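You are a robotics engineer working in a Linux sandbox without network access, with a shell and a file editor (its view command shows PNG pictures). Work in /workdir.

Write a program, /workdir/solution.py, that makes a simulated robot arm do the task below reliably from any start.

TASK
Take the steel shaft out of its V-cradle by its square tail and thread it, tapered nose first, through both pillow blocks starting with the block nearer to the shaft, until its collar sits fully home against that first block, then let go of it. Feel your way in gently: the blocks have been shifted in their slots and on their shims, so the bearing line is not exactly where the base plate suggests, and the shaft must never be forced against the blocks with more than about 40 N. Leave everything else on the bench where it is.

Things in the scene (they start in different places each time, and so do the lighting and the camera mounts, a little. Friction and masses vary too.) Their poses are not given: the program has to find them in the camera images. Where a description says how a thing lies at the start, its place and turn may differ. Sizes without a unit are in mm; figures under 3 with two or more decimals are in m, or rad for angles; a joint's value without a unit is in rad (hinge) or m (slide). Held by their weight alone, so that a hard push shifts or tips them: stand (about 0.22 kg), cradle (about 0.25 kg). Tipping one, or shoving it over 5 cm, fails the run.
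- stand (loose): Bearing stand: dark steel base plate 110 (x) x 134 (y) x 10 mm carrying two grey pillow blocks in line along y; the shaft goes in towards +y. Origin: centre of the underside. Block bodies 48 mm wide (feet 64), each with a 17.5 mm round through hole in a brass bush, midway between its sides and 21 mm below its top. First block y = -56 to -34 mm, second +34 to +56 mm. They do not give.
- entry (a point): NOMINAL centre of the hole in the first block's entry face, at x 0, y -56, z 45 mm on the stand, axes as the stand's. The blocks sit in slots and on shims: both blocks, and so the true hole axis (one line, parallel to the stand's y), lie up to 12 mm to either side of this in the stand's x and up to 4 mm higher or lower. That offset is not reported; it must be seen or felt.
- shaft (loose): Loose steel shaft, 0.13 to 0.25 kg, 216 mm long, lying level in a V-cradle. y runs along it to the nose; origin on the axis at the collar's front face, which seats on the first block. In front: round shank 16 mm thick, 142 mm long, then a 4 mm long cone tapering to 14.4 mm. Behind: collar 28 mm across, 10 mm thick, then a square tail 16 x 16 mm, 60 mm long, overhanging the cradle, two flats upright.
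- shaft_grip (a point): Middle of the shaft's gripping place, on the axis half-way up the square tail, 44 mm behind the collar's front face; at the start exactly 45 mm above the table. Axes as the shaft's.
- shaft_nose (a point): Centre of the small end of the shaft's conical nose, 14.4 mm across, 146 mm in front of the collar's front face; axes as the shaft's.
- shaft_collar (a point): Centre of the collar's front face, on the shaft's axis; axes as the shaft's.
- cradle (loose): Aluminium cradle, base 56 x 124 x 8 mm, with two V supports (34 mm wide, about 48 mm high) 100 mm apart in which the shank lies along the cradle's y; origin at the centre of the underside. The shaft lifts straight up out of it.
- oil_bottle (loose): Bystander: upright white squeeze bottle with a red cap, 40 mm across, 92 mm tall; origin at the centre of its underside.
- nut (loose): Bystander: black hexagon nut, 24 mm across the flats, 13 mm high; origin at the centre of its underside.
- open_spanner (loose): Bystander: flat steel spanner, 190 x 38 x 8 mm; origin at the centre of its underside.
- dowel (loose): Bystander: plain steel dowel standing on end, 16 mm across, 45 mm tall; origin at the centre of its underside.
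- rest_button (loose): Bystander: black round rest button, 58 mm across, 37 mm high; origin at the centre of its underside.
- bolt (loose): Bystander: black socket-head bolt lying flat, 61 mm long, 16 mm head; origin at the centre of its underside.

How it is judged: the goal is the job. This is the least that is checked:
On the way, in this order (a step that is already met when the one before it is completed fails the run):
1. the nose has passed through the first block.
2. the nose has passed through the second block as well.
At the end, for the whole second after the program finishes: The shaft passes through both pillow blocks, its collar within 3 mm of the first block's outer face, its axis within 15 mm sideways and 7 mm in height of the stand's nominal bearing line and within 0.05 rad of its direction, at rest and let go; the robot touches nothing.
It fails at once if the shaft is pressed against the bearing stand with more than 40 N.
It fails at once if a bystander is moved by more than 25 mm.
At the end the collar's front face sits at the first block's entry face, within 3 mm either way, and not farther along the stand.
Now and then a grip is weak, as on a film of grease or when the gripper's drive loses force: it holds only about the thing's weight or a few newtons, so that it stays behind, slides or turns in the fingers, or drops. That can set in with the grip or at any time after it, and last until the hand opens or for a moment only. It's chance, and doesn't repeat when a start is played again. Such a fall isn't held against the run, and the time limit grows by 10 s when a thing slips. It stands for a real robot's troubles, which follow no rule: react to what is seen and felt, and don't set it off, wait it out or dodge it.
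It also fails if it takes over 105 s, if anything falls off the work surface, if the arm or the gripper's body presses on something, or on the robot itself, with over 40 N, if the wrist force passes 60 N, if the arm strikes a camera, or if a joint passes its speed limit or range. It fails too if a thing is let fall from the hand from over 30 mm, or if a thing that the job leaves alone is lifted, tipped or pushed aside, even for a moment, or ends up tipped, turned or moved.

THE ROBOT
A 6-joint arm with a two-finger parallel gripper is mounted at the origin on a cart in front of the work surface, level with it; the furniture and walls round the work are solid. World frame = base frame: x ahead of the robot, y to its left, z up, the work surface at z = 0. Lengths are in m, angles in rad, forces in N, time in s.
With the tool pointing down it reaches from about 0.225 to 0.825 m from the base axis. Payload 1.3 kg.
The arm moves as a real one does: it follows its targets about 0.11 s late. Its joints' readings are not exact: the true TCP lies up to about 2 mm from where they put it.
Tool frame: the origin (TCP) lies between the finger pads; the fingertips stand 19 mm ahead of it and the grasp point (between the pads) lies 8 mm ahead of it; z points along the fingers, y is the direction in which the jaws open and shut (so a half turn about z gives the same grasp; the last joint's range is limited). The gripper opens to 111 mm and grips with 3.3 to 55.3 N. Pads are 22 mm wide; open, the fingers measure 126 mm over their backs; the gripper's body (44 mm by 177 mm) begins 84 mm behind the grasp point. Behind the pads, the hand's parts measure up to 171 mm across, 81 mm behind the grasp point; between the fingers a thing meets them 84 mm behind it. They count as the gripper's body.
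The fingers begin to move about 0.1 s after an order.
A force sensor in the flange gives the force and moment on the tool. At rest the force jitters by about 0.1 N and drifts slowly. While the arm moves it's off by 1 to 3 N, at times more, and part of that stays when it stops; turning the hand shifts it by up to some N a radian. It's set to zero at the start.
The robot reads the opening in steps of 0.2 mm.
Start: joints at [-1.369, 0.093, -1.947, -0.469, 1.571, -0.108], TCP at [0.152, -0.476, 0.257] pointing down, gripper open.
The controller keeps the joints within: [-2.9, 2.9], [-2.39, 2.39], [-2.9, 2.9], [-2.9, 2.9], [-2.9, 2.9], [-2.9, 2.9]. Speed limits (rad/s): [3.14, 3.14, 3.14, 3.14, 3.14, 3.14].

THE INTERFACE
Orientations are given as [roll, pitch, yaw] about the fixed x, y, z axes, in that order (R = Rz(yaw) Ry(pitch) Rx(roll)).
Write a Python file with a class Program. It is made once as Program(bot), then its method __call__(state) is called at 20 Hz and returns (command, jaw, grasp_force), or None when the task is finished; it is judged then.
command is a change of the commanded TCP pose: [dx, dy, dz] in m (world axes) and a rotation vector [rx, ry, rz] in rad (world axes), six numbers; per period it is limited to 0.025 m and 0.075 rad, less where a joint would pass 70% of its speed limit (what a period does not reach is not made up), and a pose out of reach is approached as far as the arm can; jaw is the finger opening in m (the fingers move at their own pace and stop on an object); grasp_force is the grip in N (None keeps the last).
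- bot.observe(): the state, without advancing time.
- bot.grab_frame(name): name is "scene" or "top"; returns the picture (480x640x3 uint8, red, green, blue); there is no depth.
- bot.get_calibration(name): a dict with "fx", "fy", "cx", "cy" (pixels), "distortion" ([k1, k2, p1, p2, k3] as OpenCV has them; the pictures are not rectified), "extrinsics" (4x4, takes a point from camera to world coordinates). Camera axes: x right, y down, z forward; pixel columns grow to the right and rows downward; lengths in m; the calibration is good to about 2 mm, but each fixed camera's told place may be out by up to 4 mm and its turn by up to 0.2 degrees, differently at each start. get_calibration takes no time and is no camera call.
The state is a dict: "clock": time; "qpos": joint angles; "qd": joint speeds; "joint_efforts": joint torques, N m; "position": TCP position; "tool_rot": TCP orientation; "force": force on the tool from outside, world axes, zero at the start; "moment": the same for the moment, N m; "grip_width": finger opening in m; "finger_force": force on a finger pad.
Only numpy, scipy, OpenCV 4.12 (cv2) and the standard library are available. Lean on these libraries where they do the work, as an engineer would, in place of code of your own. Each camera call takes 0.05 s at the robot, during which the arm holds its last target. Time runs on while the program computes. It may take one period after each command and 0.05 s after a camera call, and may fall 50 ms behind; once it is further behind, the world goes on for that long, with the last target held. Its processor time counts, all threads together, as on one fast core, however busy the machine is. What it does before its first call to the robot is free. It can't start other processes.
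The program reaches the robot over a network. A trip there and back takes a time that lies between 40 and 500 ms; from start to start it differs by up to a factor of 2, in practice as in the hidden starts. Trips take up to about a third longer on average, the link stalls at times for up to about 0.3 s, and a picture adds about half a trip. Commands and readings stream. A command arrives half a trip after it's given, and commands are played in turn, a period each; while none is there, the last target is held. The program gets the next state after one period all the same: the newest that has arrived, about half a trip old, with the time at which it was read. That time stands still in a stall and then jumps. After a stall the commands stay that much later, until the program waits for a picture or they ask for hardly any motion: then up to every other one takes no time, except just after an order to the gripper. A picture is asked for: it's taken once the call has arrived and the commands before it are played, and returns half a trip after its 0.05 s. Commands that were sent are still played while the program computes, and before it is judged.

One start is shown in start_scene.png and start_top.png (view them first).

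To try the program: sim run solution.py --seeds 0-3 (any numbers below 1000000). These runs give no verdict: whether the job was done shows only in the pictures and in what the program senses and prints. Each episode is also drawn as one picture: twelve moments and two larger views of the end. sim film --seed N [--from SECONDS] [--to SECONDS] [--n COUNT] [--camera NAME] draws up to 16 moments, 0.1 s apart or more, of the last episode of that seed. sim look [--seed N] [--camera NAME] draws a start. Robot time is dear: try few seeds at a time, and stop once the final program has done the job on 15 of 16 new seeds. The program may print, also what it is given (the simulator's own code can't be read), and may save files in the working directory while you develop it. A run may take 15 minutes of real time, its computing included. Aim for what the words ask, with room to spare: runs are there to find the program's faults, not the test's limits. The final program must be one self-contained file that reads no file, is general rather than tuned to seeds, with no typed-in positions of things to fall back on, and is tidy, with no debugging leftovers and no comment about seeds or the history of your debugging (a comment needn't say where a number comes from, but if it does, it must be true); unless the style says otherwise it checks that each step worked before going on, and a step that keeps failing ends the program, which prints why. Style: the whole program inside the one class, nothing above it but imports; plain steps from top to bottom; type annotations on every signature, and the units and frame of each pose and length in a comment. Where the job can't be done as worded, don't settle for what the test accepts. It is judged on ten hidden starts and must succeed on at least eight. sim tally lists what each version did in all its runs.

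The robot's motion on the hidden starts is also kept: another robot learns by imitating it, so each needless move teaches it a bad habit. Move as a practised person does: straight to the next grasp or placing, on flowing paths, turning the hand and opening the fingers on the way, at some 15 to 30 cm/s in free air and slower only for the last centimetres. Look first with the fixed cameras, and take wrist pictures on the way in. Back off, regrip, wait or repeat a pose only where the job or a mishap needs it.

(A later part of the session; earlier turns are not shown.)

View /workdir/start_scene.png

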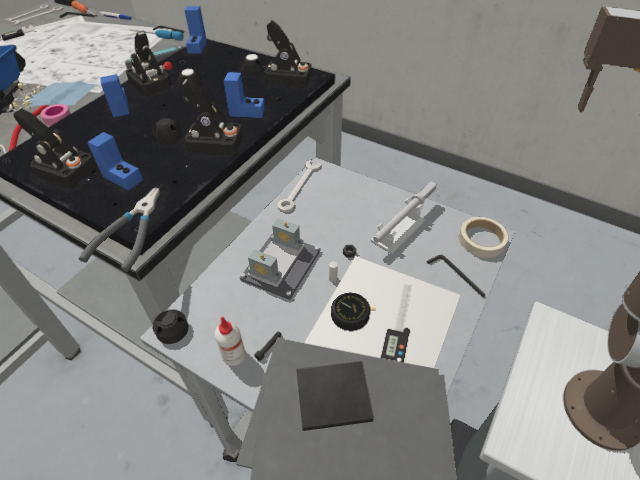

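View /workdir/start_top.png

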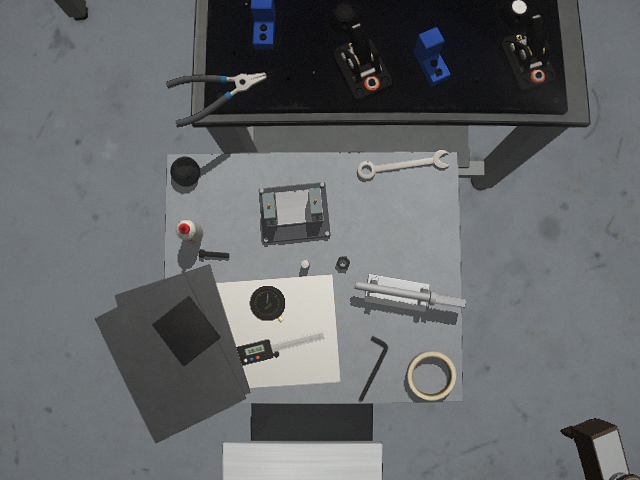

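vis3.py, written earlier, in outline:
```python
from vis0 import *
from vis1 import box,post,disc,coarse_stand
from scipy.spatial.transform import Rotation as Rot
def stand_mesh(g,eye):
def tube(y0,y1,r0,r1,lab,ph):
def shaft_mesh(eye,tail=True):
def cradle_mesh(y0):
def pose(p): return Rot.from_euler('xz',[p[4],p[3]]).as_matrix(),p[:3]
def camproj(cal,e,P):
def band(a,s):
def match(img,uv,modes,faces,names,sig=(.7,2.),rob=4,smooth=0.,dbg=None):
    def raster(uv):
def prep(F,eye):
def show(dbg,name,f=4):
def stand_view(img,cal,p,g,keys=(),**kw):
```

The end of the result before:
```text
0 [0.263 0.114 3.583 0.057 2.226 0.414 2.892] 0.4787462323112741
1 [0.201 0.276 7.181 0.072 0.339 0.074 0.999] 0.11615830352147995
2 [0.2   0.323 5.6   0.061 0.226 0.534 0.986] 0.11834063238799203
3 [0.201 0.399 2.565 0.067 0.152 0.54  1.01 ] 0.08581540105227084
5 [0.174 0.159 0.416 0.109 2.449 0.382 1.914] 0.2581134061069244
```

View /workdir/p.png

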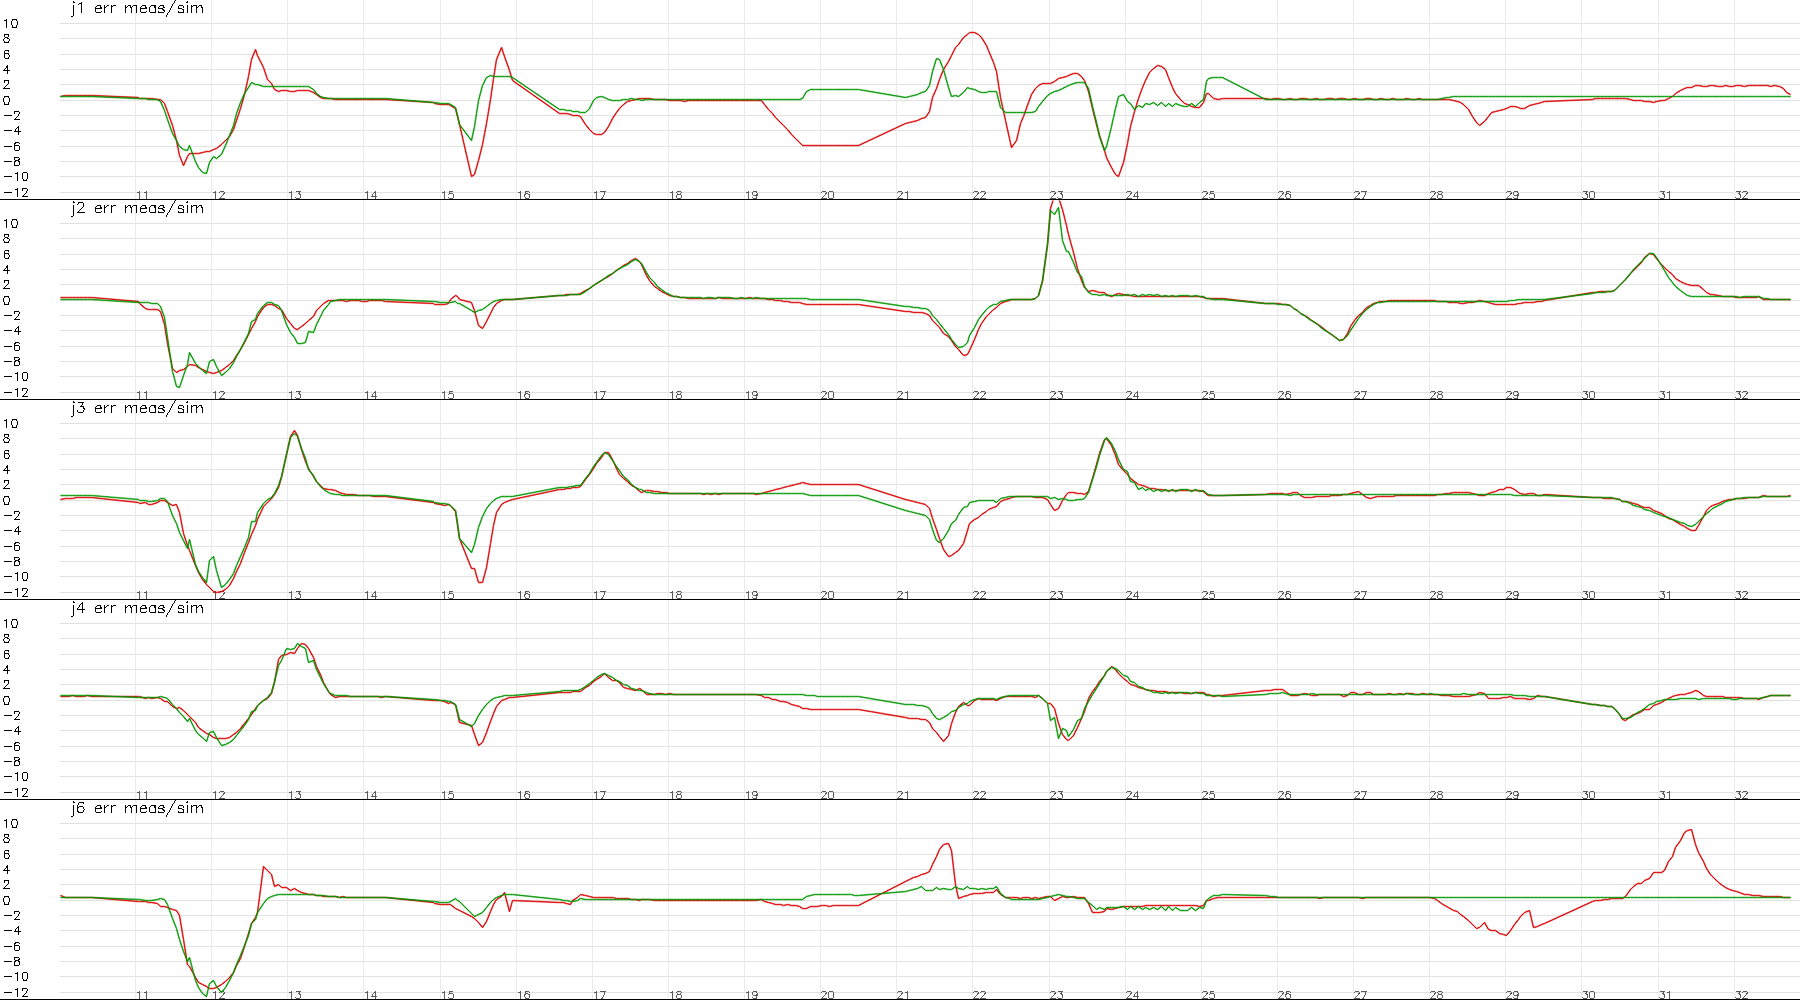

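```bash
cd /workdir; cat > vision.py <<'E'
import cv2
import numpy as np
from scipy.spatial.transform import Rotation


class Vision:
    CAMERAS = ("top", "scene")
    STAND = slice(12, 17)
    SHAFT = slice(17, 22)
    STRIPS = 16
    COARSE = (1.3, 5.0)
    FINE = (0.8, 2.2)

    def __init__(self, calibration):
        self.calibration = calibration
        self.x = np.zeros(22)
        self.cov = np.diag(np.array(2 * ([0.0025] * 3 + [0.0018] * 3) + [0.05, 0.05, 1, 0.01, 0.003] + [0.05] * 5) ** 2)
        self.frames = {}
        self.dbg = None

    @staticmethod
    def frame(position, yaw, pitch=0.0):
        pose = np.eye(4)
        pose[:3, :3] = Rotation.from_euler("xz", [pitch, yaw]).as_matrix()
        pose[:3, 3] = position
        return pose

    @staticmethod
    def box(name, x, y, z):
        ring = np.array([(x[0], y[0]), (x[1], y[0]), (x[1], y[1]), (x[0], y[1])])
        low, high = (np.c_[ring, np.full(4, h)] for h in z)
        return [(f"{name} {i}", np.array([low[i - 1], low[i], high[i], high[i - 1]])) for i in range(4)] + [(name, high)]

    @staticmethod
    def post(name, x, y, radius, z):
        a = np.arange(10) * np.pi / 5
        low, high = (np.c_[x + radius * np.cos(a), y + radius * np.sin(a), np.full(10, h)] for h in z)
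        return [(f"{name} side", np.array([low[i - 1], low[i], high[i], high[i - 1]])) for i in range(10)] + [(name, high)]

    def circle(self, y, radius, z=0.0):
        a = np.arange(self.STRIPS) * 2 * np.pi / self.STRIPS
        radius *= 1 + (np.pi / self.STRIPS) ** 2 / 3
        return np.c_[radius * np.cos(a), np.full(self.STRIPS, y), z - radius * np.sin(a)]

    def tube(self, y, radius):
        rear, front = self.circle(y[0], radius[0]), self.circle(y[1], radius[1])
        sides = [(f"strip {i}", np.array([rear[i - 1], rear[i], front[i], front[i - 1]])) for i in range(self.STRIPS)]
        return sides + [("front", front), ("rear", rear[::-1])]

    def faces(self, body, eye):
        sx, sy = np.sign(eye[:2])
        if body == "stand":
            faces = self.box("plate", (-55, 55), (-67, 67), (0, 10))
            for x in (-49.5, 49.5):
                for y in (-61, 61):
                    faces += self.post("plate screw", x, y, 4.2, (10, 14))
            faces += self.box("shim", (-33, 33), (-57, 57), (10, 16))
            for y in (-45 * sy, 45 * sy):
                faces += self.box("block", (-32, 32), (y - 11, y + 11), (16, 29.5))
                faces += self.post("bolt", -28.5 * sx, y, 4, (29.5, 32))
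                faces += self.box("block", (-24, 24), (y - 11, y + 11), (29.5, 66))
                faces += self.post("bolt", 28.5 * sx, y, 4, (29.5, 32))
                for side in (-1, 1):
                    faces += [(name, self.circle(y + 11 * side, r, 45)[::side]) for name, r in (("bush", 13.25), ("bore", 8.75))]
                faces += self.post("nipple", 0, y, 3, (66, 72.8))
            return faces
        faces = []
        if body == "cradled":
            c = self.CRADLE
            faces += self.box("base", (-28, 28), (c - 62, c + 62), (-45, -37))
            for y in (c - 50, c + 50):
                faces += self.box("vee", (-17, 17), (y - 6, y + 6), (-37, -2))
        parts = [self.tube((-10, 0), (14, 14)), self.tube((0, 142), (8, 8)), self.tube((142, 146), (8, 7.2))]
        if body != "held":
            parts.insert(0, self.box("tail", (-8, 8), (-70, -10), (-8, 8)))
        return faces + sum(parts[::int(sy)], [])
    CRADLE = 66

    def body_pose(self, body, x):
        if body == "stand":
            return self.frame([x[12], x[13], 0], x[14])
        return self.frame(x[17:20], x[20], x[21])

    def project(self, camera, points, x):
        cal = self.calibration[camera]
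        error = x[6 * self.CAMERAS.index(camera):][:6]
        turn = cal["extrinsics"][:3, :3] @ cv2.Rodrigues(error[3:])[0]
        local = (points - cal["extrinsics"][:3, 3] - error[:3]) @ turn
        ray = local[..., :2] / local[..., 2:]
        k1, k2, _, _, k3 = cal["distortion"]
        r2 = (ray ** 2).sum(-1, keepdims=True)
        return ray * (1 + r2 * (k1 + r2 * (k2 + r2 * k3))) * [cal["fx"], cal["fy"]] + [cal["cx"], cal["cy"]]

    def model(self, body, camera):
        eye = 1000 * np.linalg.solve(self.body_pose(body, self.x), self.calibration[camera]["extrinsics"][:, 3])[:3]
        faces = self.faces(body, eye)
        a, b, c = (np.array([v[i] for _, v in faces]) for i in range(3))
        faces = [f for f, seen in zip(faces, (np.cross(b - a, c - b) * (eye - a)).sum(1) > 0) if seen]
        names = ["background"] + sorted({name for name, _ in faces})
        ends = np.cumsum([len(v) for _, v in faces])
        polygons = [(names.index(name), slice(end - len(v), end)) for (name, v), end in zip(faces, ends)]
        vertices = np.vstack([v for _, v in faces]) / 1000
        shifted = np.concatenate([np.full(len(v), body == "stand" and not name.startswith("plate")) for name, v in faces])
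        raised = shifted & (vertices[:, 2] > 0.02)

        def pixels(x):
            pose = self.body_pose(body, x)
            local = vertices + np.outer(shifted, [x[15], 0, 0]) + np.outer(raised, [0, 0, x[16]])
            return self.project(camera, local @ pose[:3, :3].T + pose[:3, 3], x)
        return names, polygons, pixels

    @staticmethod
    def band(image, sigmas):
        return cv2.GaussianBlur(image, (0, 0), sigmas[0]) - cv2.GaussianBlur(image, (0, 0), sigmas[1])

    @staticmethod
    def paint(polygons, uv, size):
        corners = np.round(((uv + 0.5) * 12 - 0.5) * 4).astype(np.int32)
        labels = np.zeros((size[1] * 12, size[0] * 12), np.uint8)
        for label, rows in polygons:
            cv2.fillConvexPoly(labels, corners[rows], label, cv2.LINE_8, 2)
        return labels[1::3, 1::3]

    def patch(self, camera, corner, size, sigmas):
        centre = corner + (size - 1) / 2
        rgb = cv2.getRectSubPix(self.frames[camera], tuple(size), tuple(centre), patchType=cv2.CV_32F)
        return self.band(rgb @ np.float32([[1 / 3, 0.8], [1 / 3, 0], [1 / 3, -0.8]]), sigmas)

    SMOOTH = 0.02
    def render(self, names, polygons, uv, sigmas):
        corner = np.floor(uv.min(0)).astype(int) - 5
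        size = np.ceil(uv.max(0)).astype(int) + 6 - corner
        w, h = size
        pixel = (np.arange(4 * h) // 4)[:, None] * w + np.arange(4 * w) // 4
        count = np.bincount((pixel * len(names) + self.paint(polygons, uv - corner, size)).ravel(), minlength=h * w * len(names))
        cover = count.astype(np.float32).reshape(h, w, -1) / 16
        mask = cv2.dilate((cover[..., 0] < 0.5).astype(np.uint8), np.ones((5, 5))) > 0
        stiffness = 1e-4 * np.eye(len(names))
        for i in range(self.STRIPS):
            trio = [f"strip {(i + k) % self.STRIPS}" for k in range(3)]
            if all(name in names for name in trio):
                rows = [names.index(name) for name in trio]
                stiffness[np.ix_(rows, rows)] += self.SMOOTH * np.outer([1, -2, 1], [1, -2, 1])
        return corner, size, pixel, mask, self.band(cover, (np.hypot(sigmas[0], 0.25), sigmas[1])), stiffness

    def slide(self, body, camera, reach):
        names, polygons, pixels = self.model(body, camera)
        sigmas = (1.0, 3.0)
        corner, size, _, mask, basis, stiffness = self.render(names, polygons, pixels(self.x), sigmas)
        image = self.patch(camera, corner - reach, size + 2 * reach, sigmas)
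        rows, columns = np.nonzero(mask)
        windows = np.lib.stride_tricks.sliding_window_view(image, (2 * reach + 1, 2 * reach + 1), (0, 1))[rows, columns]
        windows = windows.reshape(len(rows), -1)
        basis = basis[mask]
        sums = basis.T @ windows
        explained = (sums * np.linalg.solve(basis.T @ basis + stiffness, sums)).sum(0).reshape(2, -1).sum(0)
        score = explained / (np.einsum("ij,ij->j", windows, windows).reshape(2, -1).sum(0) + 4 * len(rows))
        row, column = divmod(score.argmax(), 2 * reach + 1)
        return score.max(), np.array([column, row]) - reach

    def jacobian(self, pixels):
        uv = pixels(self.x)
        return uv, np.array([(pixels(self.x + step) - uv) / 1e-6 for step in 1e-6 * np.eye(len(self.x))])

    def snap(self, body, reach):
        rows, shifts, scores = [], [], []
        for camera in self.CAMERAS:
            score, shift = self.slide(body, camera, reach)
            rows.append(self.jacobian(self.model(body, camera)[2])[1].mean(1).T)
            shifts.append(shift); scores.append(score)
        rows = np.vstack(rows)
        self.x = self.x + self.cov @ rows.T @ np.linalg.solve(rows @ self.cov @ rows.T + 0.25 * np.eye(4), np.concatenate(shifts))
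        return scores, shifts

    ROB = 8
    FLOOR = 0.06
    def compare(self, body, camera, sigmas):
        names, polygons, pixels = self.model(body, camera)
        uv, motion = self.jacobian(pixels)
        corner, size, pixel, mask, basis, stiffness = self.render(names, polygons, uv, sigmas)
        full = self.patch(camera, corner, size, sigmas)
        image, basis = full[mask], basis[mask].astype(float)
        weight, energy = np.ones(len(basis)), np.zeros(mask.shape, np.float32)
        for _ in range(3):
            weighted = basis.T * weight
            to_colours = np.linalg.solve(weighted @ basis + stiffness, weighted)
            colours = to_colours @ image
            residual = image - basis @ colours
            energy[mask] = (residual ** 2).sum(1)
            weight = 1 / (1 + cv2.GaussianBlur(energy, (0, 0), 1.5)[mask] / self.ROB ** 2)
        motion = motion.reshape(len(self.x), -1) / np.sqrt(len(uv))
        scale = np.r_[[0.01] * 3, [0.01] * 3, [0.01] * 3, [0.01] * 3, 0.01, 0.01, 0.2, 0.01, 0.01, 0.01, 0.01, 0.01, 0.2, 0.2]
        _, strength, modes = np.linalg.svd(motion * scale[:, None], full_matrices=False)
        modes = modes[strength > 0.015 * strength[0]]
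        slopes = np.zeros((mask.size, 2, len(modes)), np.float32)
        for k, mode in enumerate(modes):
            step = 0.3 * np.sqrt(len(uv)) * mode.reshape(-1, 2)
            ahead, behind = (self.paint(polygons, uv - corner + s * step, size) for s in (1, -1))
            changed = ahead != behind
            change = colours[ahead[changed]] - colours[behind[changed]]
            for channel in range(2):
                slopes[:, channel, k] = np.bincount(pixel[changed], change[:, channel], mask.size) / (16 * 0.6)
        slopes = self.band(slopes.reshape(*mask.shape, -1), (np.hypot(sigmas[0], 0.25), sigmas[1]))[mask]
        slopes = (slopes - basis @ (to_colours @ slopes)).reshape(-1, len(modes))
        weighted = slopes.T * np.repeat(weight, 2) / 100
        normal = weighted @ slopes + 1e-3 * np.eye(len(modes))
        shift = np.linalg.solve(normal, weighted @ residual.ravel())
        noise = np.linalg.inv(normal) + self.FLOOR ** 2 * np.eye(len(modes))
        rows = modes @ motion.T
        gain = rows.T @ np.linalg.inv(noise)
        if self.dbg is not None:
            R = np.zeros(mask.shape); R[mask] = residual[:, 0]; M = np.zeros(mask.shape); M[mask] = (basis @ colours)[:, 0]
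            self.dbg.append(np.hstack([cv2.getRectSubPix(self.frames[camera], tuple(size), tuple(corner + (size - 1) / 2))[..., 1], 128 + 4 * full[..., 0], 128 + 4 * M, 128 + 4 * R]))
        return gain @ rows, gain @ shift, 1 - (residual ** 2).sum() / (image ** 2).sum()

    def refine(self, body, prior, schedule):
        before = np.linalg.inv(self.cov)
        for sigmas in schedule:
            if self.dbg is not None: self.dbg = []
            information, pull, fits = (np.array(v) for v in zip(*(self.compare(body, c, sigmas) for c in self.CAMERAS)))
            cov = np.linalg.inv(before + information.sum(0))
            self.last = cov @ (pull.sum(0) + before @ (prior - self.x))
            self.x = self.x + self.last
        self.cov = cov
        return fits

    def overhead(self, height, pitch):
        x, y = np.meshgrid(np.arange(0.15, 0.9, pitch), np.arange(-0.55, 0.45, pitch), indexing="ij")
        points = np.dstack([x, y, np.full_like(x, height)])
        grey = cv2.GaussianBlur(cv2.cvtColor(self.frames["top"], cv2.COLOR_RGB2GRAY), (0, 0), 250 * pitch).astype(np.float32)
        return cv2.remap(grey, self.project("top", points, self.x).astype(np.float32), None, cv2.INTER_LINEAR), points

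    def find_stand(self):
        image, points = self.overhead(0.012, 0.004)
        u, v = np.mgrid[-22:23, -22:23] * 4.0
        best = (-1.0,)
        for yaw in np.arange(-np.pi / 2, np.pi / 2, 0.06):
            x, y = abs(u * np.cos(yaw) + v * np.sin(yaw)), abs(v * np.cos(yaw) - u * np.sin(yaw))
            template = np.where((x < 33) & (y < 57), np.where(y < 34, 1.4, 0.8), 0) - ((x < 55) & (y < 67))
            scores = cv2.matchTemplate(image, cv2.GaussianBlur(np.float32(template), (0, 0), 0.7), cv2.TM_CCOEFF_NORMED)
            _, score, _, (column, row) = cv2.minMaxLoc(scores)
            best = max(best, (score, *points[row + 22, column + 22, :2], yaw))
        trials = []
        for offset in (-0.01, -0.005, 0.0, 0.005, 0.01):
            self.x[self.STAND] = *best[1:], offset, 0
            trials.append((self.slide("stand", "top", 5)[0], offset))
        self.x[15] = max(trials)[1]
        prior = self.x.copy()
        self.snap("stand", 8)
        return self.refine("stand", prior, [self.COARSE] * 2 + [self.FINE] * 3)

    def shaft_candidates(self, height, count):
        pitch, margin = 0.0025, 45
        image, points = self.overhead(height, pitch)
        dx, dy = (cv2.Sobel(image, -1, *order, scale=1 / 8) / (0.04 * (image + 20)) for order in ((0, 1), (1, 0)))
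        dark = np.clip(100 - image, 0, 40).astype(np.int16)
        shank, tail = np.arange(6, 142, 12), np.arange(-64, -12, 10)
        marks = [("side", x, y) for x in (-8, 8) for y in (*shank, *tail)]
        marks += 3 * [("side", -14, -5), ("side", 14, -5)]
        marks += [("end", x, y) for x in (-4, 0, 4) for y in (-70, -10, 0, 146)] + [("end", x, y) for x in (-11, 11) for y in (-10, 0)]
        marks += [("smooth", x, y) for x in (-3, 3) for y in shank[1:]] + 2 * [("flat", 0, y) for y in tail[1:]]
        offsets = (np.array([mark[1:] for mark in marks]) - [0, 38]) / 1000 / pitch
        h, w = np.array(image.shape) - 2 * margin
        found = []
        for yaw in np.arange(0, np.pi, 0.045):
            c, s = np.cos(yaw), np.sin(yaw)
            across, along = (cv2.convertScaleAbs(cv2.addWeighted(dx, a, dy, b, 0), alpha=40).astype(np.int16) for a, b in ((c, s), (-s, c)))
            side = np.clip(across - along, -40, 40)
            smooth = -np.minimum(along, 40) - dark
            maps = {"side": side, "end": -side, "smooth": smooth, "flat": smooth - np.minimum(across, 40)}
            for sign in (1, -1):
                score = np.zeros((h, w), np.int16)
                for (kind, _, _), (i, j) in zip(marks, np.round(sign * offsets @ [[c, s], [-s, c]]).astype(int) + margin):
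                    score += maps[kind][i:i + h, j:j + w]
                _, peak, _, (column, row) = cv2.minMaxLoc(score)
                origin = points[row + margin, column + margin] - 0.038 * sign * np.array([-s, c, 0])
                found.append((peak, np.r_[origin, yaw if sign > 0 else yaw - np.pi, 0]))
        kept = []
        self.peaks = []
        for peak, pose in sorted(found, key=lambda f: -f[0]):
            if all(np.linalg.norm((pose - other) * [1, 1, 1, 0.08, 0]) > 0.012 for other in kept):
                kept.append(pose); self.peaks.append(peak)
        return kept[:count]

    def expect_shaft(self, pose, spread):
        self.x[self.SHAFT] = pose
        self.cov[self.SHAFT, :] = self.cov[:, self.SHAFT] = 0
        self.cov[self.SHAFT, self.SHAFT] = np.diag(np.square(spread))

    def find_cradled(self):
        trials = []
        for pose in self.shaft_candidates(0.045, 3):
            self.x[self.SHAFT] = pose
            trials.append((sum(self.slide("cradled", camera, 3)[0] for camera in self.CAMERAS), tuple(pose)))
        self.trials = trials
        self.expect_shaft(max(trials)[1], [0.05, 0.05, 1e-4, 0.5, 1e-3])
        prior = self.x.copy()
        self.snap("cradled", 3)
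        return self.refine("cradled", prior, [self.COARSE] * 2 + [self.FINE] * 2)
E
cat > tv.py <<'E'
from vision import *
from vis3 import show,load
import time,sys
np.set_printoptions(precision=2,suppress=True,linewidth=220)
cv2.setNumThreads(1)
D=[]
for i in range(16):
    d=load(i); v=Vision({c:d['cal_'+c] for c in Vision.CAMERAS}); v.frames={c:d[c][0] for c in v.CAMERAS}
    t=time.process_time(); f=v.find_stand(); t1=time.process_time(); l=v.last[12:17]*1000; xs=v.x[12:17]*1000
    v.dbg=[]; g=v.find_cradled(); t2=time.process_time()
    print(i,xs,l,f,'|',v.x[17:21]*1000,v.last[17:21]*1000,g,np.array([a for a,b in v.trials]),np.array(v.peaks[:3]),'%.2f %.2f'%(t1-t,t2-t1))
    if i in (1,6,11): D+=v.dbg
show(D,'m.png')
print(np.sqrt(np.diag(v.cov))*1000)
E
OMP_NUM_THREADS=1 OPENBLAS_NUM_THREADS=1 python3 tv.py
```

View /workdir/m.png

```text
0 [645.49  96.8   84.61   6.88   5.03] [-0.16  0.2  -4.77 -0.07  0.16] [0.02 0.05] | [ 486.27 -239.98   45.01  196.97] [ 0.28 -0.18  0.   10.22] [0.02 0.05] [1.31 0.47 0.61] [1361.  986.  937.] 0.97 0.60
1 [654.28  96.65 152.72  -3.79   0.73] [ 0.5  -0.07 43.18 -0.42  0.25] [0.28 0.27] | [ 432.69 -278.71   44.98   74.1 ] [0.65 0.21 0.   4.26] [0.5  0.48] [0.92 0.6  0.77] [1329. 1200.  884.] 0.52 0.52
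2 [653.22  43.45 507.79   5.61   1.12] [ 0.94  0.75 -3.91 -1.2   0.36] [0.02 0.02] | [ 548.04 -246.21   45.    328.28] [-0.88  0.29  0.   -5.36] [0.03 0.04] [1.14 0.63 0.36] [1329.  942.  905.] 0.46 0.49
3 [643.71  88.3   33.06  -9.78  -0.77] [0.   0.12 1.76 0.01 0.  ] [0.92 0.94] | [ 462.87 -256.17   45.    263.25] [-0.57  0.52  0.   -4.82] [0.7 0.6] [1.45 0.61 0.33] [1217.  853.  809.] 0.48 0.50
4 [ 644.89   18.42 -327.11    4.76   -0.37] [-0.02  0.09 20.9   0.58  1.27] [0.09 0.08] | [ 399.04 -279.32   45.02 -264.24] [ 0.18 -1.05 -0.    3.24] [0.75 0.54] [1.34 0.54 0.23] [1474.  825.  793.] 0.53 0.53
5 [ 628.64    0.84 -491.06  -14.71    1.87] [-0.23  0.38 -5.62  0.18 -0.04] [0.02 0.02] | [ 443.6  -250.12   45.02   11.19] [ 1.06 -0.39  0.   10.89] [0.54 0.48] [1.26 0.58 0.35] [1566.  894.  884.] 0.48 0.49
6 [ 643.58    9.99 -143.81    9.25   -1.69] [ 0.17  0.12 40.9  -0.69  0.61] [0.17 0.13] | [ 421.83 -287.58   44.97 -124.39] [ 0.12  0.15 -0.    1.26] [0.65 0.55] [1.27 0.35 0.22] [1298.  873.  859.] 0.47 0.48
7 [608.61  66.38 266.93  -5.18   0.39] [ 0.16 -0.02 -9.03 -0.02 -0.01] [0.05 0.02] | [ 489.76 -302.02   45.    525.56] [-0.38 -0.11 -0.   -2.91] [0.04 0.06] [1.26 0.49 0.93] [1391.  800.  800.] 0.48 0.50
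8 [ 655.71   69.88 -166.15   11.75    2.24] [ 1.24 -0.29 15.2  -1.04  0.84] [0.02 0.02] | [ 384.59 -247.22   44.99 -525.79] [ 0.69 -0.28 -0.01 10.76] [0.03 0.02] [1.31 0.54 0.64] [1377. 1041.  944.] 0.50 0.54
9 [628.55  43.21 910.22   5.46   4.15] [-0.21 -0.33  1.   -0.05  0.18] [0.01 0.02] | [ 462.36 -246.84   45.    403.53] [-0.2   0.48  0.   -3.25] [0.02 0.02] [0.78 0.48 0.47] [1310.  857.  856.] 0.50 0.53
10 [ 618.88   71.48 -141.75    0.01   -2.  ] [ 0.03 -0.04 -0.27  0.    0.03] [0.81 0.88] | [ 477.75 -283.88   44.99  196.71] [-0.37  0.31 -0.01 -0.44] [0.06 0.05] [0.99 0.88 0.39] [1304.  876.  848.] 0.56 0.51
11 [ 646.95   83.6  -192.37   -7.61    2.77] [ 0.48 -0.15  2.86 -0.05  0.32] [0.7  0.71] | [ 410.2  -313.21   44.98 -136.86] [ 0.15  0.31 -0.   -0.9 ] [0.57 0.61] [1.15 0.49 0.39] [1229.  863.  785.] 0.50 0.51
12 [ 606.53  103.83 -130.5    -3.95   -2.05] [-0.02 -0.02 -0.21  0.03 -0.01] [0.94 0.92] | [ 485.98 -219.8    44.99  390.08] [ -0.43  -0.43   0.   -12.89] [0.02 0.07] [1.3  0.65 0.34] [1506.  896.  824.] 0.58 0.52
13 [646.31 116.57 -20.84  -8.88   3.6 ] [  0.11  -0.23 -37.62  -0.28   0.08] [0.22 0.11] | [ 454.72 -307.77   45.01  117.9 ] [ -2.26   0.69  -0.   -19.88] [0.35 0.51] [1.35 0.53 0.5 ] [1419.  913.  892.] 0.52 0.49
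14 [616.09  -2.57 -32.34   3.07   1.47] [ 0.02  0.14 13.43  0.24  0.09] [0.06 0.06] | [ 464.32 -308.39   45.    123.72] [ -0.8    0.41   0.   -11.4 ] [0.   0.03] [1.05 0.36 0.47] [1120.  855.  758.] 0.48 0.48
15 [ 600.43   50.75 -184.95    1.3    -2.29] [-0.04  0.09 -0.05  0.01  0.01] [0.89 0.92] | [ 478.81 -296.25   45.    408.76] [ -1.63  -1.53  -0.   -22.52] [0.16 0.28] [1.38 0.59 0.65] [1241.  919.  869.] 0.51 0.54
[2.08 2.06 1.57 1.51 1.48 1.44 2.08 2.06 1.36 1.52 1.58 1.34 2.26 2.15 2.02 0.24 0.43 2.28 2.24 0.1  2.59 0.99]
```

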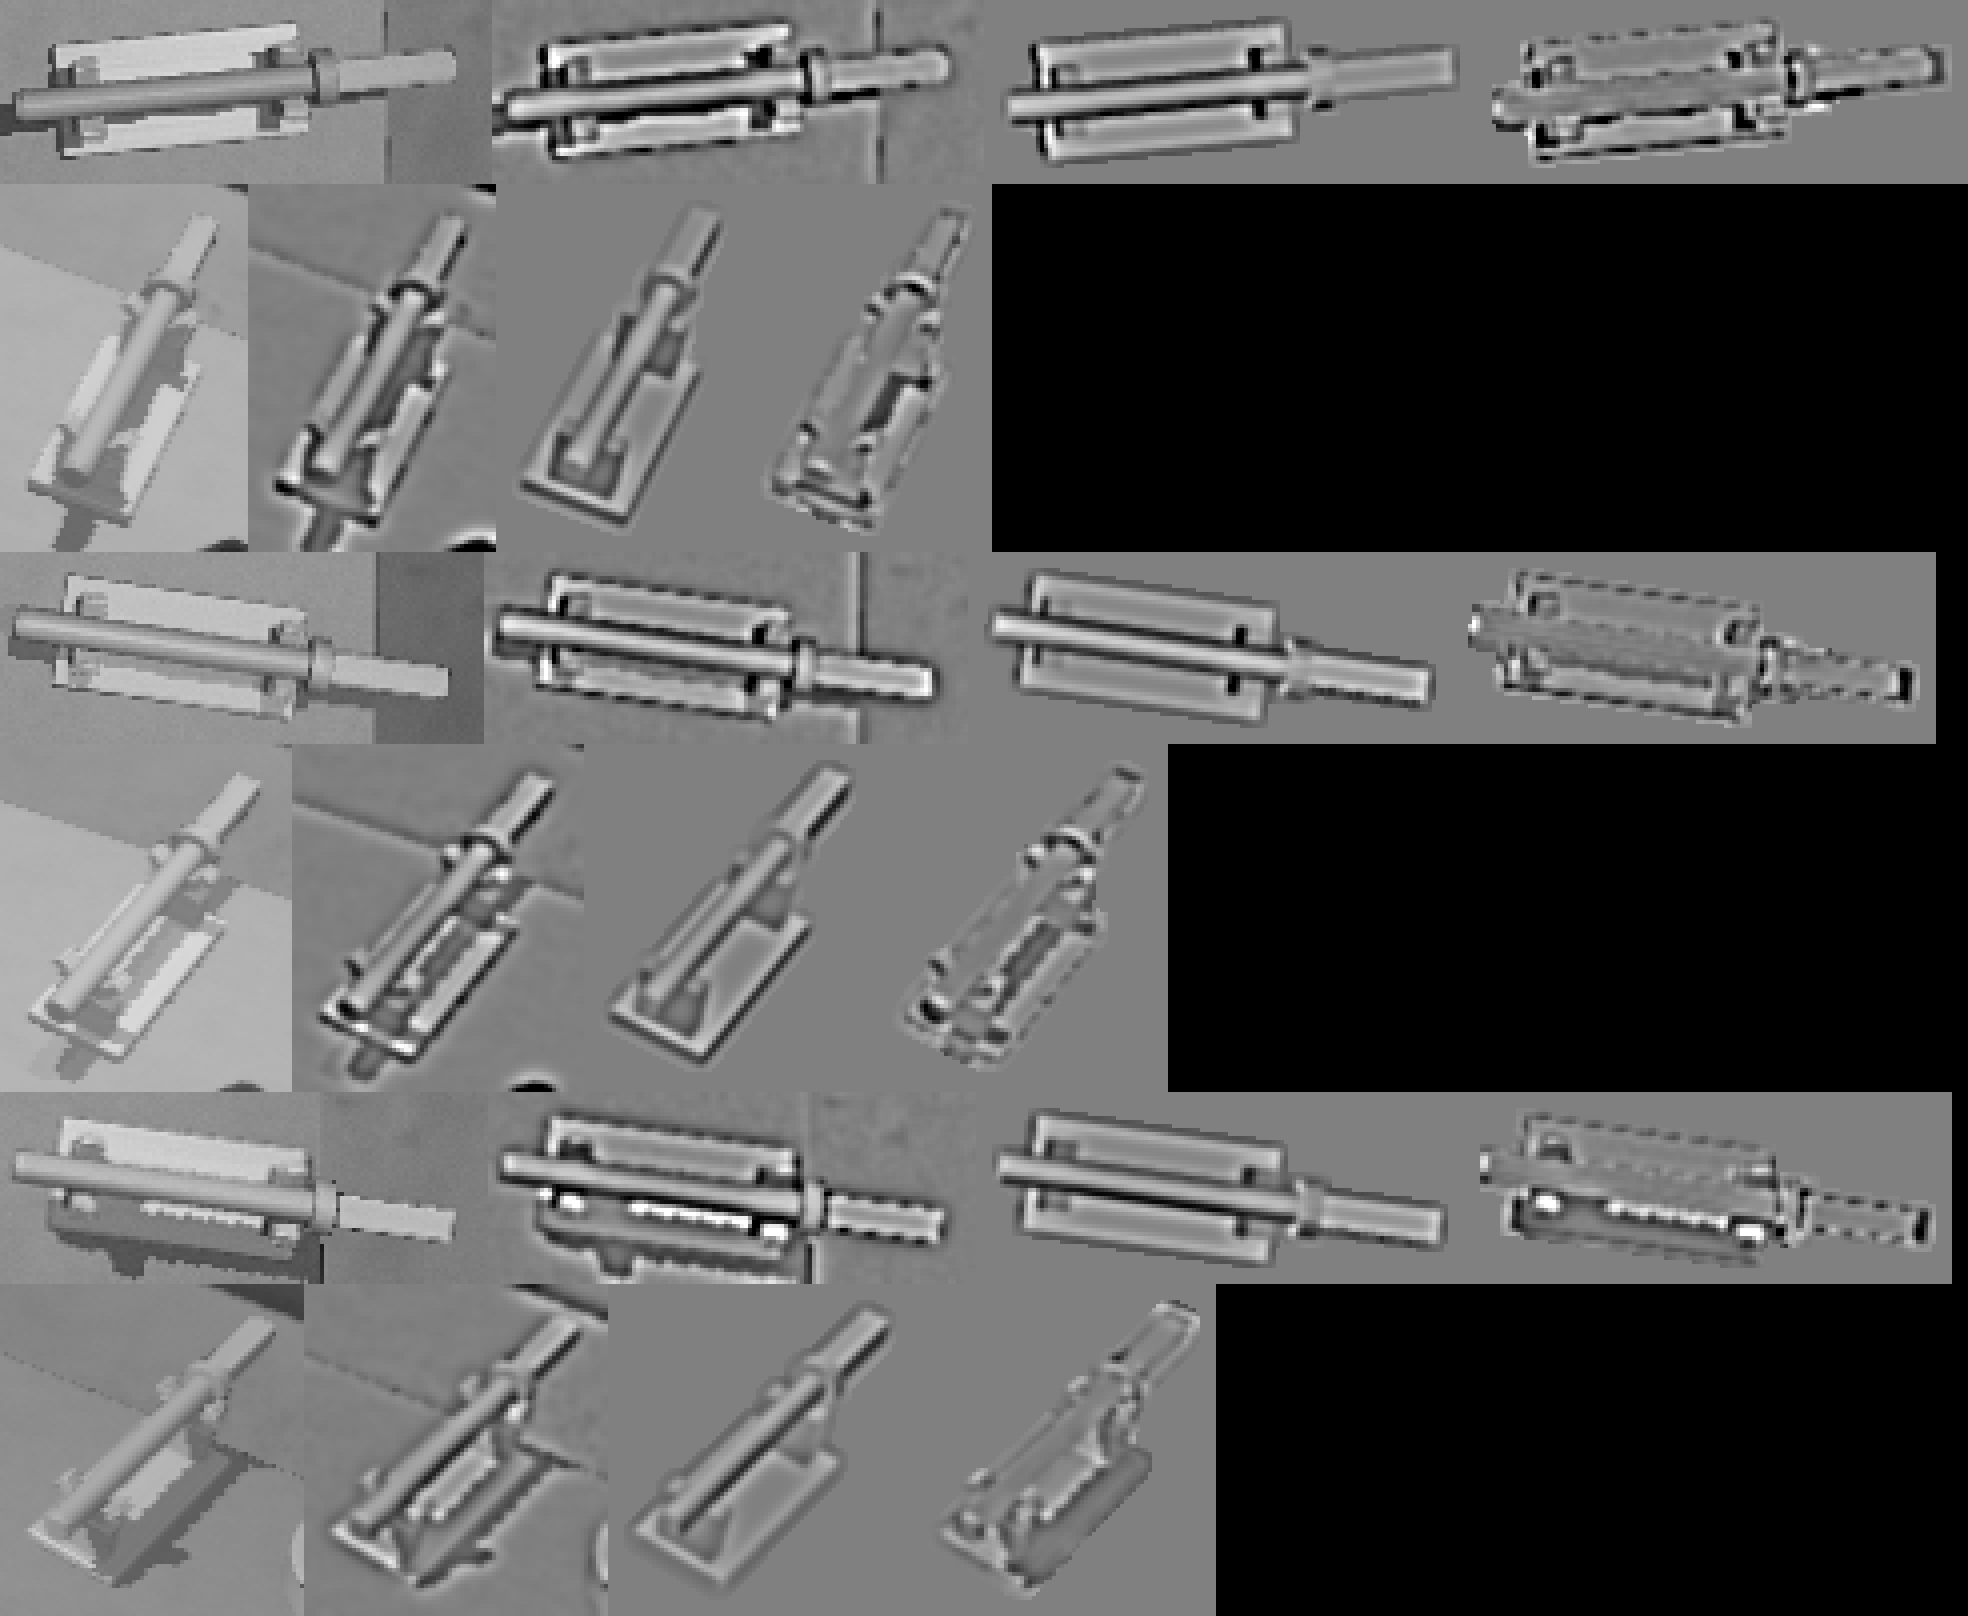

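```bash
cd /workdir; sed -i 's/\[0.05, 0.05, 1, 0.01, 0.003\]/[0.05, 0.05, 0.04, 0.003, 0.003]/; s/\[0.05, 0.05, 1e-4, 0.5, 1e-3\]/[0.05, 0.05, 1e-4, 0.03, 1e-3]/; s/CRADLE = 66/CRADLE = 62/' vision.py; export OMP_NUM_THREADS=1 OPENBLAS_NUM_THREADS=1; python3 tv.py
cat > an5.py <<'E'
from vision import *
from vis3 import show,load
np.set_printoptions(precision=2,suppress=True,linewidth=220)
for i in range(0,16,2):
    d=load(i); v=Vision({c:d['cal_'+c] for c in Vision.CAMERAS}); v.frames={c:d[c][0] for c in v.CAMERAS}
    v.find_stand(); v.find_cradled(); x=v.x.copy(); c=v.cov.copy(); o=[]
    for v.CRADLE in (58,60,62,64,66):
        v.x=x.copy(); v.cov=c.copy(); v.expect_shaft(x[17:],[0.05, 0.05, 1e-4, 0.03, 1e-3]); o.append(v.refine('cradled',x,[v.COARSE]+[v.FINE]*3).sum())
    print(i,np.array(o))
E
python3 an5.py
```

View /workdir/m.png

```text
0 [ 649.31   97.08 -197.94    7.58    3.11] [ 0.01 -0.01  0.19 -0.03  0.02] [0.77 0.89] | [ 459.87 -234.41   44.98 -173.23] [ 0.04 -0.06  0.   -0.13] [0.78 0.54] [1.34 0.68 0.28] [1388. 1041.  927.] 0.97 0.56
1 [655.45  96.15 179.24  -4.99   0.16] [ 0.02 -0.01 -0.06 -0.    0.03] [0.8  0.83] | [ 432.77 -274.98   44.99   75.45] [0.14 0.07 0.   0.5 ] [0.56 0.57] [0.97 0.61 0.76] [1392.  921.  879.] 0.59 0.56
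2 [ 657.87   42.27 -164.93    2.25    1.43] [-0.02  0.    0.09 -0.02  0.03] [0.73 0.82] | [ 519.07 -245.91   44.98  -89.98] [0.08 0.02 0.   0.12] [0.67 0.55] [1.19 0.39 0.47] [1224.  864.  864.] 0.56 0.51
3 [643.75  88.37  33.62  -9.78  -0.77] [ 0.01 -0.01  0.05 -0.01  0.04] [0.93 0.94] | [ 461.32 -251.68   45.    260.92] [-0.07  0.24  0.   -0.51] [0.77 0.69] [1.55 0.62 0.33] [1226.  861.  811.] 0.49 0.54
4 [ 645.81   17.62 -169.47    2.39   -1.15] [ 0.01  0.06  0.31  0.02 -0.03] [0.9  0.95] | [ 400.73 -277.05   45.   -264.17] [-0.02 -0.2  -0.    0.07] [0.81 0.66] [1.45 0.48 0.83] [1452.  835.  834.] 0.47 0.56
5 [627.78   2.44 -86.62 -10.94  -0.44] [ 0.03 -0.01 -0.09 -0.02  0.01] [0.84 0.89] | [ 445.52 -251.27   44.99   15.48] [ 0.05 -0.08  0.    0.52] [0.69 0.66] [1.36 0.58 0.31] [1603.  891.  887.] 0.46 0.49
6 [641.58  10.18 -49.91  11.62   1.21] [-0.02 -0.02 -0.11  0.03 -0.03] [0.9  0.93] | [ 422.18 -281.65   44.98 -124.57] [ 0.05  0.22 -0.    0.54] [0.71 0.65] [1.41 0.36 0.64] [1223.  879.  879.] 0.46 0.50
7 [ 608.62   62.36 -110.01   -5.09    3.29] [-0.05  0.06 -0.12  0.01 -0.04] [0.91 0.93] | [ 460.63 -307.84   44.98   98.31] [-0.01 -0.01  0.   -0.1 ] [0.73 0.65] [1.46 0.94 0.49] [1414.  838.  833.] 0.52 0.51
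8 [657.01  67.85 113.62   8.94  -1.08] [-0.03  0.07 -0.17 -0.01 -0.01] [0.88 0.93] | [ 405.21 -250.9    44.98 -271.99] [ 0.05 -0.17 -0.    0.13] [0.81 0.64] [1.45 0.48 0.65] [1360. 1029.  907.] 0.51 0.55
9 [629.27  44.08 108.67   5.41   3.21] [ 0.02 -0.1  -0.1   0.    0.05] [0.87 0.9 ] | [ 413.95 -234.96   44.97 -310.37] [-0.12 -0.12 -0.01 -2.3 ] [0.69 0.73] [0.83 0.31 0.37] [1237.  843.  797.] 0.49 0.52
10 [ 618.85   71.52 -141.8     0.03   -2.04] [-0.02  0.04 -0.22  0.01  0.01] [0.81 0.88] | [ 461.82 -284.17   44.97  -29.67] [-0.05 -0.52 -0.01 -1.37] [0.65 0.57] [1.04 0.82 0.14] [1288.  891.  831.] 0.62 0.50
11 [ 647.03   83.61 -191.29   -7.67    2.82] [ 0.2  -0.08 -0.24 -0.07 -0.07] [0.7  0.72] | [ 410.51 -308.92   44.99 -137.63] [ 0.12 -0.06 -0.   -0.9 ] [0.62 0.64] [1.2  0.44 0.38] [1242.  852.  783.] 0.50 0.55
12 [ 606.54  103.84 -130.48   -3.95   -2.04] [-0.   -0.03 -0.03  0.03 -0.02] [0.94 0.92] | [ 474.69 -220.57   44.98  246.94] [ 0.08 -0.06  0.   -0.09] [0.8  0.73] [1.42 0.67 0.34] [1509.  896.  827.] 0.51 0.50
13 [647.27 115.91 -97.79 -10.21   3.67] [ 0.02 -0.   -0.23  0.02 -0.07] [0.91 0.9 ] | [ 451.66 -304.28   44.98  101.8 ] [-0.07  0.21 -0.    0.15] [0.65 0.71] [1.4  0.49 0.62] [1494.  878.  849.] 0.51 0.50
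14 [616.23  -5.46 145.85   3.1    1.32] [ 0.03 -0.02  0.02 -0.02 -0.  ] [0.79 0.82] | [ 428.55 -289.77   44.99 -464.64] [ 0.05 -0.07 -0.    0.18] [0.67 0.53] [1.1  0.44 0.44] [1216.  807.  767.] 0.46 0.52
15 [ 600.45   50.72 -185.03    1.31   -2.32] [-0.02  0.02  0.01  0.02 -0.04] [0.89 0.92] | [ 473.71 -295.81   44.98  372.17] [ 0.03 -0.27 -0.    0.53] [0.74 0.7 ] [1.53 0.6  0.66] [1229.  922.  870.] 0.50 0.50
[2.08 2.05 1.34 1.51 1.44 1.4  2.08 2.05 1.3  1.45 1.54 1.3  2.25 2.11 2.01 0.24 0.42 2.27 2.16 0.1  1.88 0.97]
0 [1.24 1.32 1.32 1.27 1.15]
2 [1.2  1.23 1.22 1.17 1.1 ]
4 [1.49 1.55 1.48 1.29 1.14]
6 [1.41 1.44 1.37 1.21 1.13]
8 [1.42 1.49 1.45 1.28 1.18]
10 [1.2  1.24 1.22 1.2  1.1 ]
12 [1.46 1.55 1.54 1.43 1.2 ]
14 [1.14 1.18 1.19 1.14 1.05]
```

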